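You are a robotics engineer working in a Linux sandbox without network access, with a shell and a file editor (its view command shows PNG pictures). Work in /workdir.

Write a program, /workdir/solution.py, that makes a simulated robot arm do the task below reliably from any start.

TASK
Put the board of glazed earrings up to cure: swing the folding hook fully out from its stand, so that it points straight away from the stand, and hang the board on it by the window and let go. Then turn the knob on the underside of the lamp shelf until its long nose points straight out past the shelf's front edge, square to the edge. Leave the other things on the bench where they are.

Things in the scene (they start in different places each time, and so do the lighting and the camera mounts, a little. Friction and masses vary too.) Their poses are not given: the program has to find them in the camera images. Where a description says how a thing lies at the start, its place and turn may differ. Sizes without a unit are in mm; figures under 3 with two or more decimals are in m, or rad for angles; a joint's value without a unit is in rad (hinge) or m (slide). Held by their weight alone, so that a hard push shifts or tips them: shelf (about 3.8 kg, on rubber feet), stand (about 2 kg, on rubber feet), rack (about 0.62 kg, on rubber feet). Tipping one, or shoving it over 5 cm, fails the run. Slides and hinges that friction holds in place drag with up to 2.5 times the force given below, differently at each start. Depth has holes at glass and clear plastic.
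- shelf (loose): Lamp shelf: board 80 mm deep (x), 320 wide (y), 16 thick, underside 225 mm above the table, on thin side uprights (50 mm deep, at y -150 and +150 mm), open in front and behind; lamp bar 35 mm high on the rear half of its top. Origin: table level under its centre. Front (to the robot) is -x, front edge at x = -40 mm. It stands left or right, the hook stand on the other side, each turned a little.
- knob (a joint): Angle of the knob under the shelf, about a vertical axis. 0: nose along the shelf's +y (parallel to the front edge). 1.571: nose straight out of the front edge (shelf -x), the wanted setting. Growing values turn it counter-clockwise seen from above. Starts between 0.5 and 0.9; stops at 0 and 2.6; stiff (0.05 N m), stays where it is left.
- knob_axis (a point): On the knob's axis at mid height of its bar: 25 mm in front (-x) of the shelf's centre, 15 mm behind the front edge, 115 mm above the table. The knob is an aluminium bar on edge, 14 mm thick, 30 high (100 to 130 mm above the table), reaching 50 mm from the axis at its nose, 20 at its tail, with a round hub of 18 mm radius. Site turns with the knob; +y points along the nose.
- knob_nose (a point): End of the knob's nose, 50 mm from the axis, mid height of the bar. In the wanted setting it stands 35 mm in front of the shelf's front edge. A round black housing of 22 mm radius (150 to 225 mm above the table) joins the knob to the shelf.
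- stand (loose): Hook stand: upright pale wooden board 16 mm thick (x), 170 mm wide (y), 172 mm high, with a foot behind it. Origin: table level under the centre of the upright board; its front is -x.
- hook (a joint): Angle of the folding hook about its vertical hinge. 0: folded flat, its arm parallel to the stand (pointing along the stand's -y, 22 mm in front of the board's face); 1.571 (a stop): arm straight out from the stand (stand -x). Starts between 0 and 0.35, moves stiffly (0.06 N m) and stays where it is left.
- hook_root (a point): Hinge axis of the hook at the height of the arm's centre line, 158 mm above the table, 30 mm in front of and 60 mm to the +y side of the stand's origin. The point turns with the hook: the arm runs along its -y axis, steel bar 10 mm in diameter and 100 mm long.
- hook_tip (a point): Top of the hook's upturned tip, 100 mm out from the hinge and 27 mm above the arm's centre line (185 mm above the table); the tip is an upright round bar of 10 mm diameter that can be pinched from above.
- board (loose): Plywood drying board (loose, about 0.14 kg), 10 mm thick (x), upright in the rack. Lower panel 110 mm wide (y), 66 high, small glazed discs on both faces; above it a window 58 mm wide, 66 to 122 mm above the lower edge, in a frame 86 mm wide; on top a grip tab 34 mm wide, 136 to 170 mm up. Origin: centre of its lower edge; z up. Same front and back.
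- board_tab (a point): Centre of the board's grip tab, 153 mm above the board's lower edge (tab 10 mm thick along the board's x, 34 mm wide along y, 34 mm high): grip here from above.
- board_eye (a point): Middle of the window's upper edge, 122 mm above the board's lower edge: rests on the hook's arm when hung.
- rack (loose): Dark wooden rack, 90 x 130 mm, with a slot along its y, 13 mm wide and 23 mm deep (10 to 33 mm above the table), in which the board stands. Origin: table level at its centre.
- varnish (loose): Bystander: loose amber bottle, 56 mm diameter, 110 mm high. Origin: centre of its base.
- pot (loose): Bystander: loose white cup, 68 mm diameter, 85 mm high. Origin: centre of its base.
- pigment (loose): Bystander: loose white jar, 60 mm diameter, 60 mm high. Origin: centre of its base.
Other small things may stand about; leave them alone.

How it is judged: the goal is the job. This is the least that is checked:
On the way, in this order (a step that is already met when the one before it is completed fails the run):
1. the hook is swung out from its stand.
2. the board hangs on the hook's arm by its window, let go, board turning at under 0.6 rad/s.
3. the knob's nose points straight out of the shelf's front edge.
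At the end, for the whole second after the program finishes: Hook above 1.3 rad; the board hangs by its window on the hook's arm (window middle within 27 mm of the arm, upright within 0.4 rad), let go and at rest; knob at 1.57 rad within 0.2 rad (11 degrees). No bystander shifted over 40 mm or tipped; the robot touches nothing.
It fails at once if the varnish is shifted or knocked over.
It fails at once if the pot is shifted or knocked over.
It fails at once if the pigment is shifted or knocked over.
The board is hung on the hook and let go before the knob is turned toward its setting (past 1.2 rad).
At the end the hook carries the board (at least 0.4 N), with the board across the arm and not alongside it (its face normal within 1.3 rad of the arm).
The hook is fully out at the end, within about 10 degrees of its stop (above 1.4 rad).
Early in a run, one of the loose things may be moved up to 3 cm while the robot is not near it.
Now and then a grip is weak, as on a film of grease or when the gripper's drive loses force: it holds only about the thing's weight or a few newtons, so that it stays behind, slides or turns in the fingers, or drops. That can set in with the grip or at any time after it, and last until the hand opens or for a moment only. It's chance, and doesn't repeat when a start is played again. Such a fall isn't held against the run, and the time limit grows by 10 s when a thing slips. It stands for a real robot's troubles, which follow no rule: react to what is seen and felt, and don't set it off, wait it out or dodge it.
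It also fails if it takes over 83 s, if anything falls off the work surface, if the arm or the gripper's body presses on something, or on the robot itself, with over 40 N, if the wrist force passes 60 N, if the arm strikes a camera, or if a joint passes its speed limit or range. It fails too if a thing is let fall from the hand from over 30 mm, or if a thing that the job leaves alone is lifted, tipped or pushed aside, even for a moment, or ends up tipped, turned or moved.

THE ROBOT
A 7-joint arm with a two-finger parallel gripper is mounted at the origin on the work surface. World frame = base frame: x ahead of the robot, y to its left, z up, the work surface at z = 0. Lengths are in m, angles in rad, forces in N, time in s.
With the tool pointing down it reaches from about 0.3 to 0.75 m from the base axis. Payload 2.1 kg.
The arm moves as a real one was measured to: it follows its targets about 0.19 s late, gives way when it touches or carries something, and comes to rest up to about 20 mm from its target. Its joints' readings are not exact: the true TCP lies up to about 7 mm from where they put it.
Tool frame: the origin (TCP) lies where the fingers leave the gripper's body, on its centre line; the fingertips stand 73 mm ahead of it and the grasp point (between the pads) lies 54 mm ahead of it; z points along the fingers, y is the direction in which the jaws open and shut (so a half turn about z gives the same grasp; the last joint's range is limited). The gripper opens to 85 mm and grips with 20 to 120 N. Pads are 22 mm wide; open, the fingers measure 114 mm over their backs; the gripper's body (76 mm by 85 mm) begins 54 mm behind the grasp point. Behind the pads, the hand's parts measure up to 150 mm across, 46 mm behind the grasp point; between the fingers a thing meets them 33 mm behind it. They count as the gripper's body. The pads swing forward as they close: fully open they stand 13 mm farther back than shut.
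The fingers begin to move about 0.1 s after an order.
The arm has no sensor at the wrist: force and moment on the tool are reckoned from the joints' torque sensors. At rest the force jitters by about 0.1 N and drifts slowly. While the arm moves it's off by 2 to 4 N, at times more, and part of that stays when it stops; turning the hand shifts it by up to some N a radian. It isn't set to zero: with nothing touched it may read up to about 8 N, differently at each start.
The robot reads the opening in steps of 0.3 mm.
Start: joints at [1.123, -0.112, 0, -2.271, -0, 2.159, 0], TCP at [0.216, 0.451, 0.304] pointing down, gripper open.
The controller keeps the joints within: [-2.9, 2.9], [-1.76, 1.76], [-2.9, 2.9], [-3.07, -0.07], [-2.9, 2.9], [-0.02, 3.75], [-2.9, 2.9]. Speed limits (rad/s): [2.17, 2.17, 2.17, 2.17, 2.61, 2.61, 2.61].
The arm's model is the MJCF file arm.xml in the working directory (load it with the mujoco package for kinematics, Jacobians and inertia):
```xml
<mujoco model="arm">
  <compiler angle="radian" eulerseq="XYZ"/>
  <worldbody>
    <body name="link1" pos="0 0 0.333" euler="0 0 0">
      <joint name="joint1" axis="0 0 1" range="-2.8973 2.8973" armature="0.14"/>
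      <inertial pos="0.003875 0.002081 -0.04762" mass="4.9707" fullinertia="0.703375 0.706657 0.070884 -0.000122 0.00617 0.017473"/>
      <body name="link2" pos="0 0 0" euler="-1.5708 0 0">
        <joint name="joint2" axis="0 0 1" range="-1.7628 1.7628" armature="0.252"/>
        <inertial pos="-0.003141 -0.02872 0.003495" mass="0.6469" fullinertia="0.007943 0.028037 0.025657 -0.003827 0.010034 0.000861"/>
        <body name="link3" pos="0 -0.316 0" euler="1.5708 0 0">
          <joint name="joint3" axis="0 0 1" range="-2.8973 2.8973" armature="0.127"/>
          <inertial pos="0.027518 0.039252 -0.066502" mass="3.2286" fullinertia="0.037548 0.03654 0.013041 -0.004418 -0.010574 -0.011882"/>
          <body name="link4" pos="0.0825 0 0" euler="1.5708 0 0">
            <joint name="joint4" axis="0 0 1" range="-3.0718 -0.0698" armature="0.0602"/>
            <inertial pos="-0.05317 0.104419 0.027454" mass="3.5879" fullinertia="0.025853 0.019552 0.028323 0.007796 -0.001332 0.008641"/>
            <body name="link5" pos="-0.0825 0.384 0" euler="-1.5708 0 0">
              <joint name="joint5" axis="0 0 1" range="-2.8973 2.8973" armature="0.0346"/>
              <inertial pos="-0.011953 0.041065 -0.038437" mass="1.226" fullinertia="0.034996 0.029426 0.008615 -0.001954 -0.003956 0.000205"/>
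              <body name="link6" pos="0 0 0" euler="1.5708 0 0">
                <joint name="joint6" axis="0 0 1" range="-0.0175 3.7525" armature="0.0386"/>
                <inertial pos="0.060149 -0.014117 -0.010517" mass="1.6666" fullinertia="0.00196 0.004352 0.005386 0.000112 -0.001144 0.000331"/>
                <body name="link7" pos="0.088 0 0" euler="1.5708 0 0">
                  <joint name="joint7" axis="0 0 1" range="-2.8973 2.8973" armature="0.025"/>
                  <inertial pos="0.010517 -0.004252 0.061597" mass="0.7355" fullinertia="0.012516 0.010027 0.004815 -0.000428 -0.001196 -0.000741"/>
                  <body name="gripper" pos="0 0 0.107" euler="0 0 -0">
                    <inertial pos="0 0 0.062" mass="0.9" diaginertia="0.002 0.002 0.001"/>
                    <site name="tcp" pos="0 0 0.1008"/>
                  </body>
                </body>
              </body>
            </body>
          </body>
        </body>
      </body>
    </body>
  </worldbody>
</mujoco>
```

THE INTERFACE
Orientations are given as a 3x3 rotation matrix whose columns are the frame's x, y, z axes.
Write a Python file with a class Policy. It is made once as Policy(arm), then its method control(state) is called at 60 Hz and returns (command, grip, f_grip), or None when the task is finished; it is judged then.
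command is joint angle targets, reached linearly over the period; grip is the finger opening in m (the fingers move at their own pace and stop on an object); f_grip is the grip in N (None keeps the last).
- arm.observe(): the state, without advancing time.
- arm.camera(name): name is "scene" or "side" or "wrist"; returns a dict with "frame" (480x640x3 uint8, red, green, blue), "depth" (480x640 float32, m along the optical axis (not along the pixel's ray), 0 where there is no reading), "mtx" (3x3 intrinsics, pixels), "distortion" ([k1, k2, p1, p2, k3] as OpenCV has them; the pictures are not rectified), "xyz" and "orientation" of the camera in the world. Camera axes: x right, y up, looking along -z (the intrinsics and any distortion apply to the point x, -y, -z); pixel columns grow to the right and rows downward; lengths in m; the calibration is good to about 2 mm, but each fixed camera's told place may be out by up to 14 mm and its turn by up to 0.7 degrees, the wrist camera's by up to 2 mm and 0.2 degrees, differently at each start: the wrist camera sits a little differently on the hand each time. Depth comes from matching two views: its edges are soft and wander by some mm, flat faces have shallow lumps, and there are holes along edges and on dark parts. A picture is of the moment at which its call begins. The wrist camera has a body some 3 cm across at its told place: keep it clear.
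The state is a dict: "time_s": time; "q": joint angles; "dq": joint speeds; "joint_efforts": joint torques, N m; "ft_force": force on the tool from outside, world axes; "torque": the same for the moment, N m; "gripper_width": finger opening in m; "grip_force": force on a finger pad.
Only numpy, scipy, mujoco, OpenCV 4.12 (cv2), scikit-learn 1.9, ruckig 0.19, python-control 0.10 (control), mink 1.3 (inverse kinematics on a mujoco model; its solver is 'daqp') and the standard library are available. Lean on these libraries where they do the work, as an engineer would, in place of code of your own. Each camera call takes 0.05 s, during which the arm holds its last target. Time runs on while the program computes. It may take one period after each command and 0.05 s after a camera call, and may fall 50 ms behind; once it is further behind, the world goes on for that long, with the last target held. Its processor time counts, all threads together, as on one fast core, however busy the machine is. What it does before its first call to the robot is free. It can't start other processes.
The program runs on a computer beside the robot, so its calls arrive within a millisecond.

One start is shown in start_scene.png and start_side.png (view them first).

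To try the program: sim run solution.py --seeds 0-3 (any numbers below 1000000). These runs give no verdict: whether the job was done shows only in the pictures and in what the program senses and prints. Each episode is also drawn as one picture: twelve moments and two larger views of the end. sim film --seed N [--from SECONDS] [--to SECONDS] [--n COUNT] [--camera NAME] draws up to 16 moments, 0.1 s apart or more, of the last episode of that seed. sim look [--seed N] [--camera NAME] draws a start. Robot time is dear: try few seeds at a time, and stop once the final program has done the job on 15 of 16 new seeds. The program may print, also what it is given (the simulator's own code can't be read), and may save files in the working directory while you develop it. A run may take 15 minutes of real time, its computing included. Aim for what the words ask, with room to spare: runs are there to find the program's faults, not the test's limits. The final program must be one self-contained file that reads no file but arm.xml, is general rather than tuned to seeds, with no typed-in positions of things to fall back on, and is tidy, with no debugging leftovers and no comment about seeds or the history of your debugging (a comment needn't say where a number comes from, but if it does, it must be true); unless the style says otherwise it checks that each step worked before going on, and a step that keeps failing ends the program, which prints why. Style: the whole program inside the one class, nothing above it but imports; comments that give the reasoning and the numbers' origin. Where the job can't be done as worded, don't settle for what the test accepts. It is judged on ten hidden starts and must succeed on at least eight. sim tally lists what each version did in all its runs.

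```bash
cd /workdir; ls -la; sim --help; nproc; python -V
```

View /workdir/start_scene.png

View /workdir/start_side.png

```text
total 832
drwxr-xr-x  3 agent agent   4096 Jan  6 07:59 .
drwxr-xr-x 23 root  root    4096 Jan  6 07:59 ..
-rw-r--r--  1 agent agent   2532 Jan  1  1970 arm.xml
drwxr-xr-x  2 agent agent   4096 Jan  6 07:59 pics
-rw-r--r--  1 agent agent 417209 Jan  1  1970 start_scene.png
-rw-r--r--  1 agent agent 415297 Jan  1  1970 start_side.png
usage: sim [-h] {run,look,film,tally} ...

positional arguments:
  {run,look,film,tally}

options:
  -h, --help            show this help message and exit
4
Python 3.13.15
```

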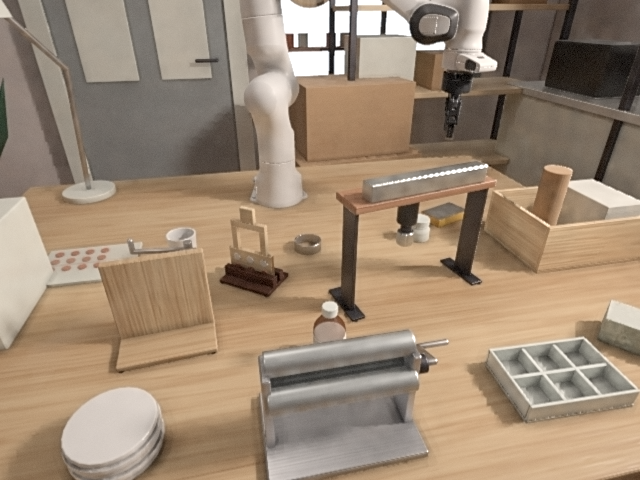

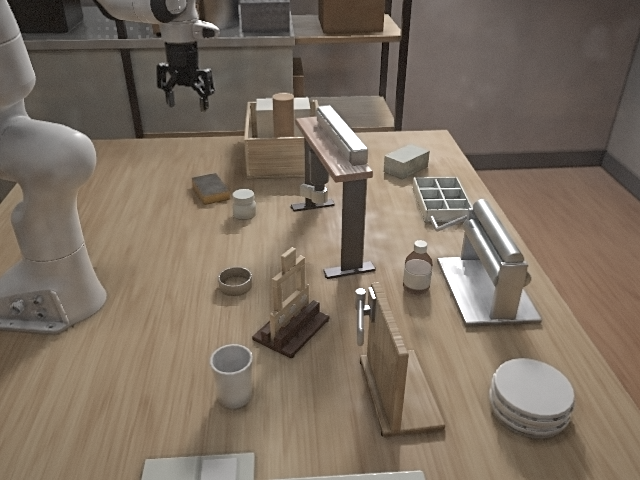

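```bash
cd /workdir; for c in run look film tally; do sim $c --help; done; ls pics; sim look --seed 1; sim look --seed 2 --camera wrist; sim tally
```

```text
usage: sim run [-h] [--seeds SEEDS] [--film] program

positional arguments:
  program

options:
  -h, --help     show this help message and exit
  --seeds SEEDS
  --film
usage: sim look [-h] [--seed SEED] [--camera CAMERA]

options:
  -h, --help       show this help message and exit
  --seed SEED
  --camera CAMERA
usage: sim film [-h] [--seed SEED] [--from START] [--to STOP] [--n N]
                [--camera CAMERA]

options:
  -h, --help       show this help message and exit
  --seed SEED
  --from START
  --to STOP
  --n N
  --camera CAMERA
usage: sim tally [-h] [program]

positional arguments:
  program

options:
  -h, --help  show this help message and exit
picture: /workdir/pics/look_1.png
picture: /workdir/pics/look_2.png
no runs yet
```

View /workdir/pics/look_1.png

View /workdir/pics/look_2.png

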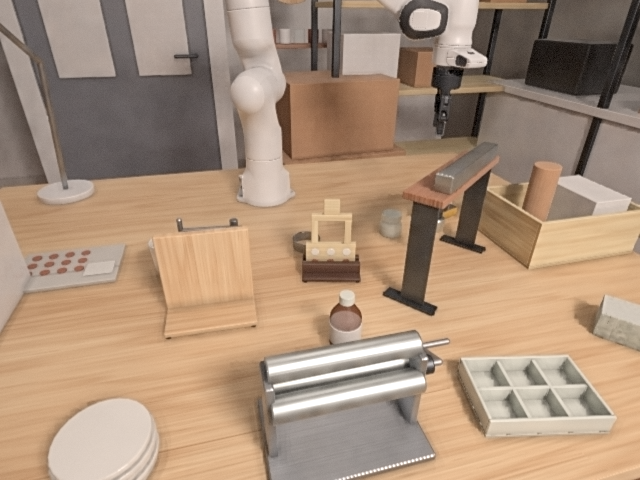

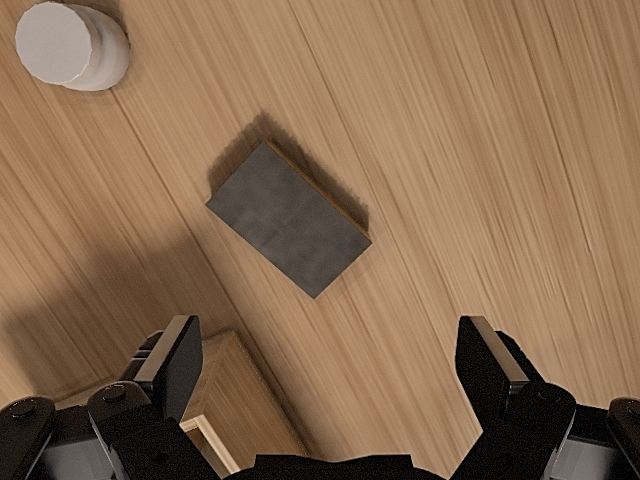

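```bash
cd /workdir; mkdir -p dev data; cat > dev/grab.py <<'E'
import numpy as np, pickle, time, os
class Policy:
    def __init__(s, arm):
        s.arm=arm
    def control(s, st):
        d={n:s.arm.camera(n) for n in ('scene','side','wrist')}
        d['st']=st
        k=len([f for f in os.listdir('data') if f.startswith('start')])
        pickle.dump(d,open(f'data/start_{time.time_ns()}.pk','wb'))
        print(st)
        for n in ('scene','side','wrist'): print(n,{k:np.round(v,4).tolist() for k,v in d[n].items() if k not in('frame','depth')})
        return None
E
time sim run dev/grab.py --seeds 0-5; ls data pics
```

```text
seed 0: ran (1.45 s)
  peaks (forces smoothed over 0.04 s; joint_speed as a share of its limit): {'wrist_N': 0.03, 'joint_speed': 0.0}
  printed:
    {'time_s': 0.0, 'q': array([ 1.12299865e+00, -1.05068802e-01,  2.23929753e-06, -2.27021276e+00,
           -7.58417522e-06,  2.15920940e+00,  2.07638361e-06]), 'dq': array([-0.00109942,  0.00040041, -0.00087564,  0.00069836,  0.0004651 ,
            0.00140501,  0.00030274]), 'joint_efforts': array([  0.69530897, -28.93476209,   0.57349032,  23.39142496,
             0.84106652,   2.088763  ,  -0.25526948]), 'ft_force': array([ 2.3655215 ,  2.42130902, -3.92012284]), 'torque': array([ 0.29306653, -0.55955921, -0.1698675 ]), 'grip_force': 0.0, 'gripper_width': 0.085425}
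    scene {'mtx': [[409.0473, 0.0, 315.5809], [0.0, 409.0473, 238.2816], [0.0, 0.0, 1.0]], 'distortion': [-0.0009, 0.0, 0.0, 0.0, 0.0], 'xyz': [1.2032, -0.1369, 0.5664], 'orientation': [[0.2157, -0.509, 0.8333], [0.9764, 0.104, -0.1892], [0.0096, 0.8545, 0.5194]]}
    side {'mtx': [[582.4253, 0.0, 315.3252], [0.0, 582.4253, 232.4976], [0.0, 0.0, 1.0]], 'distortion': [0.021, 0.0, 0.0, 0.0, 0.0], 'xyz': [0.452, -0.9556, 0.7259], 'orientation': [[0.9979, 0.0321, -0.0561], [-0.0646, 0.5253, -0.8485], [0.0022, 0.8503, 0.5263]]}
    wrist {'mtx': [[445.5711, 0.0, 321.2604], [0.0, 445.5711, 230.494], [0.0, 0.0, 1.0]], 'distortion': [-0.0576, 0.0, 0.0, 0.0, 0.0], 'xyz': [0.1834, 0.3811, 0.3709], 'orientation': [[-0.9012, -0.4135, -0.1296], [0.4333, -0.8602, -0.2689], [-0.0003, -0.2985, 0.9544]]}
seed 1: ran (1.45 s)
  peaks (forces smoothed over 0.04 s; joint_speed as a share of its limit): {'wrist_N': 0.03, 'joint_speed': 0.0}
  printed:
    {'time_s': 0.0, 'q': array([ 1.12300002e+00, -1.05067546e-01,  3.27051484e-07, -2.27021413e+00,
           -7.19683095e-06,  2.15921303e+00, -6.33873214e-07]), 'dq': array([-0.0009427 ,  0.00079844,  0.00116917,  0.00162555,  0.00059963,
            0.00059147,  0.00060979]), 'joint_efforts': array([  0.91102434, -27.70852772,   0.83353454,  24.5181531 ,
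             0.55447592,   3.25830756,  -0.28316374]), 'ft_force': array([-0.22657301, -3.8235597 , -1.05173979]), 'torque': array([-0.16644626,  0.05665718, -0.19418845]), 'grip_force': 0.0, 'gripper_width': 0.085425}
    scene {'mtx': [[409.0473, 0.0, 315.5809], [0.0, 409.0473, 238.2816], [0.0, 0.0, 1.0]], 'distortion': [-0.0009, 0.0, 0.0, 0.0, 0.0], 'xyz': [1.2095, -0.156, 0.5204], 'orientation': [[0.2493, -0.4772, 0.8427], [0.9683, 0.1119, -0.2231], [0.0122, 0.8716, 0.49]]}
    side {'mtx': [[582.4253, 0.0, 315.3252], [0.0, 582.4253, 232.4976], [0.0, 0.0, 1.0]], 'distortion': [0.021, 0.0, 0.0, 0.0, 0.0], 'xyz': [0.4518, -0.9421, 0.7413], 'orientation': [[0.9959, 0.0689, -0.0584], [-0.0864, 0.5375, -0.8388], [-0.0264, 0.8404, 0.5412]]}
    wrist {'mtx': [[445.5711, 0.0, 321.2604], [0.0, 445.5711, 230.494], [0.0, 0.0, 1.0]], 'distortion': [-0.0576, 0.0, 0.0, 0.0, 0.0], 'xyz': [0.1834, 0.3811, 0.3709], 'orientation': [[-0.9012, -0.4135, -0.1296], [0.4333, -0.8602, -0.2689], [-0.0003, -0.2985, 0.9544]]}
seed 2: ran (1.45 s)
  peaks (forces smoothed over 0.04 s; joint_speed as a share of its limit): {'wrist_N': 0.03, 'joint_speed': 0.0}
  printed:
    {'time_s': 0.0, 'q': array([ 1.12300186e+00, -1.05067499e-01,  1.20894530e-06, -2.27021289e+00,
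           -8.68865258e-06,  2.15921413e+00,  2.79942750e-07]), 'dq': array([ 6.40465136e-04,  1.22606522e-03,  6.54280133e-04, -8.29984924e-05,
            4.67326879e-04,  4.46050785e-05,  2.78492382e-04]), 'joint_efforts': array([ -0.03511549, -29.09155392,  -0.10679872,  24.68110854,
             0.33154875,   2.92453838,  -0.12250194]), 'ft_force': array([-0.19586418, -0.21120511, -3.76739351]), 'torque': array([ 0.15532329,  0.24721887, -0.02397306]), 'grip_force': 0.0, 'gripper_width': 0.085425}
    scene {'mtx': [[409.0473, 0.0, 315.5809], [0.0, 409.0473, 238.2816], [0.0, 0.0, 1.0]], 'distortion': [-0.0009, 0.0, 0.0, 0.0, 0.0], 'xyz': [1.22, -0.1243, 0.5443], 'orientation': [[0.1986, -0.5017, 0.842], [0.98, 0.114, -0.1632], [-0.0141, 0.8575, 0.5142]]}
    side {'mtx': [[582.4253, 0.0, 315.3252], [0.0, 582.4253, 232.4976], [0.0, 0.0, 1.0]], 'distortion': [0.021, 0.0, 0.0, 0.0, 0.0], 'xyz': [0.4503, -0.9332, 0.7644], 'orientation': [[0.9968, 0.0299, -0.0736], [-0.0778, 0.5569, -0.8269], [0.0162, 0.8301, 0.5574]]}
    wrist {'mtx': [[445.5711, 0.0, 321.2604], [0.0, 445.5711, 230.494], [0.0, 0.0, 1.0]], 'distortion': [-0.0576, 0.0, 0.0, 0.0, 0.0], 'xyz': [0.1834, 0.3811, 0.3709], 'orientation': [[-0.9012, -0.4135, -0.1296], [0.4333, -0.8602, -0.2689], [-0.0003, -0.2985, 0.9544]]}
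seed 3: ran (1.45 s)
  peaks (forces smoothed over 0.04 s; joint_speed as a share of its limit): {'wrist_N': 0.03, 'joint_speed': 0.0}
  printed:
    {'time_s': 0.0, 'q': array([ 1.12300053e+00, -1.05067746e-01, -1.60590934e-07, -2.27021305e+00,
           -5.35135493e-06,  2.15921231e+00,  7.12317915e-07]), 'dq': array([ 8.10134135e-05,  1.43759276e-03, -1.99522937e-04,  1.66544452e-04,
           -5.19268947e-05, -8.74189359e-04,  1.38724689e-04]), 'joint_efforts': array([  0.53603943, -26.11812854,   0.42335069,  21.38436298,
             0.67609924,   2.06641202,  -0.11194911]), 'ft_force': array([1.60355315, 0.99828513, 2.11221755]), 'torque': array([ 0.13042321, -0.15698078, -0.03246351]), 'grip_force': 0.0, 'gripper_width': 0.085425}
    scene {'mtx': [[409.0473, 0.0, 315.5809], [0.0, 409.0473, 238.2816], [0.0, 0.0, 1.0]], 'distortion': [-0.0009, 0.0, 0.0, 0.0, 0.0], 'xyz': [1.2218, -0.1379, 0.5461], 'orientation': [[0.2115, -0.5053, 0.8366], [0.9773, 0.1165, -0.1767], [-0.0082, 0.855, 0.5185]]}
    side {'mtx': [[582.4253, 0.0, 315.3252], [0.0, 582.4253, 232.4976], [0.0, 0.0, 1.0]], 'distortion': [0.021, 0.0, 0.0, 0.0, 0.0], 'xyz': [0.4314, -0.9241, 0.7304], 'orientation': [[0.997, 0.0316, -0.0709], [-0.0768, 0.5384, -0.8392], [0.0117, 0.8421, 0.5392]]}
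    wrist {'mtx': [[445.5711, 0.0, 321.2604], [0.0, 445.5711, 230.494], [0.0, 0.0, 1.0]], 'distortion': [-0.0576, 0.0, 0.0, 0.0, 0.0], 'xyz': [0.1834, 0.3811, 0.3709], 'orientation': [[-0.9012, -0.4135, -0.1296], [0.4333, -0.8602, -0.2689], [-0.0003, -0.2985, 0.9544]]}
seed 4: ran (1.45 s)
  peaks (forces smoothed over 0.04 s; joint_speed as a share of its limit): {'wrist_N': 0.03, 'joint_speed': 0.0}
  printed:
    {'time_s': 0.0, 'q': array([ 1.12300034e+00, -1.05067488e-01,  8.21744681e-07, -2.27021195e+00,
           -6.91080136e-06,  2.15921221e+00, -2.26324155e-06]), 'dq': array([-0.00033753,  0.00036834, -0.00048006,  0.00095113,  0.00035913,
           -0.00043676,  0.00013595]), 'joint_efforts': array([ -1.72267771, -28.01854196,  -1.77875227,  24.75219169,
            -0.29472302,   3.54808614,  -0.4124254 ]), 'ft_force': array([-5.13032615, -1.34307914, -1.0264792 ]), 'torque': array([-0.13522552,  0.77997649, -0.30097281]), 'grip_force': 0.0, 'gripper_width': 0.085425}
    scene {'mtx': [[409.0473, 0.0, 315.5809], [0.0, 409.0473, 238.2816], [0.0, 0.0, 1.0]], 'distortion': [-0.0009, 0.0, 0.0, 0.0, 0.0], 'xyz': [1.2185, -0.1153, 0.5526], 'orientation': [[0.2116, -0.4748, 0.8543], [0.9773, 0.1119, -0.1798], [-0.0102, 0.873, 0.4877]]}
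    side {'mtx': [[582.4253, 0.0, 315.3252], [0.0, 582.4253, 232.4976], [0.0, 0.0, 1.0]], 'distortion': [0.021, 0.0, 0.0, 0.0, 0.0], 'xyz': [0.4671, -0.972, 0.756], 'orientation': [[0.9997, 0.0144, -0.0174], [-0.0224, 0.5361, -0.8438], [-0.0028, 0.844, 0.5363]]}
    wrist {'mtx': [[445.5711, 0.0, 321.2604], [0.0, 445.5711, 230.494], [0.0, 0.0, 1.0]], 'distortion': [-0.0576, 0.0, 0.0, 0.0, 0.0], 'xyz': [0.1834, 0.3811, 0.3709], 'orientation': [[-0.9012, -0.4135, -0.1296], [0.4333, -0.8602, -0.2689], [-0.0003, -0.2985, 0.9544]]}
seed 5: ran (1.45 s)
  peaks (forces smoothed over 0.04 s; joint_speed as a share of its limit): {'wrist_N': 0.03, 'joint_speed': 0.0}
  printed:
    {'time_s': 0.0, 'q': array([ 1.12300064e+00, -1.05068942e-01,  4.65205702e-07, -2.27021514e+00,
           -6.65032202e-06,  2.15921049e+00, -2.67854437e-06]), 'dq': array([-0.00055334, -0.00010577,  0.0003379 ,  0.00068165,  0.0004205 ,
           -0.00157382, -0.00048546]), 'joint_efforts': array([ -0.11200423, -28.14705517,  -0.24213132,  24.53759693,
             1.20439055,   3.55934999,   0.42540654]), 'ft_force': array([-0.32999756, -2.5262741 , -0.81362752]), 'torque': array([-0.73426301, -0.06587906,  0.51113996]), 'grip_force': 0.0, 'gripper_width': 0.085425}
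    scene {'mtx': [[409.0473, 0.0, 315.5809], [0.0, 409.0473, 238.2816], [0.0, 0.0, 1.0]], 'distortion': [-0.0009, 0.0, 0.0, 0.0, 0.0], 'xyz': [1.2134, -0.144, 0.549], 'orientation': [[0.2135, -0.496, 0.8417], [0.9768, 0.0955, -0.1915], [0.0146, 0.863, 0.5049]]}
    side {'mtx': [[582.4253, 0.0, 315.3252], [0.0, 582.4253, 232.4976], [0.0, 0.0, 1.0]], 'distortion': [0.021, 0.0, 0.0, 0.0, 0.0], 'xyz': [0.4304, -0.9462, 0.7512], 'orientation': [[0.996, 0.0631, -0.0638], [-0.0874, 0.5209, -0.8491], [-0.0204, 0.8513, 0.5243]]}
    wrist {'mtx': [[445.5711, 0.0, 321.2604], [0.0, 445.5711, 230.494], [0.0, 0.0, 1.0]], 'distortion': [-0.0576, 0.0, 0.0, 0.0, 0.0], 'xyz': [0.1834, 0.3811, 0.3709], 'orientation': [[-0.9012, -0.4135, -0.1296], [0.4333, -0.8602, -0.2689], [-0.0003, -0.2985, 0.9544]]}
6 run
data:
start_1799222416608041053.pk
start_1799222416724408386.pk
start_1799222417360814095.pk
start_1799222417447543804.pk
start_1799222419770836336.pk
start_1799222419811583817.pk

pics:
look_1.png
look_2.png

real	0m6.319s
user	0m0.024s
sys	0m0.003s
```

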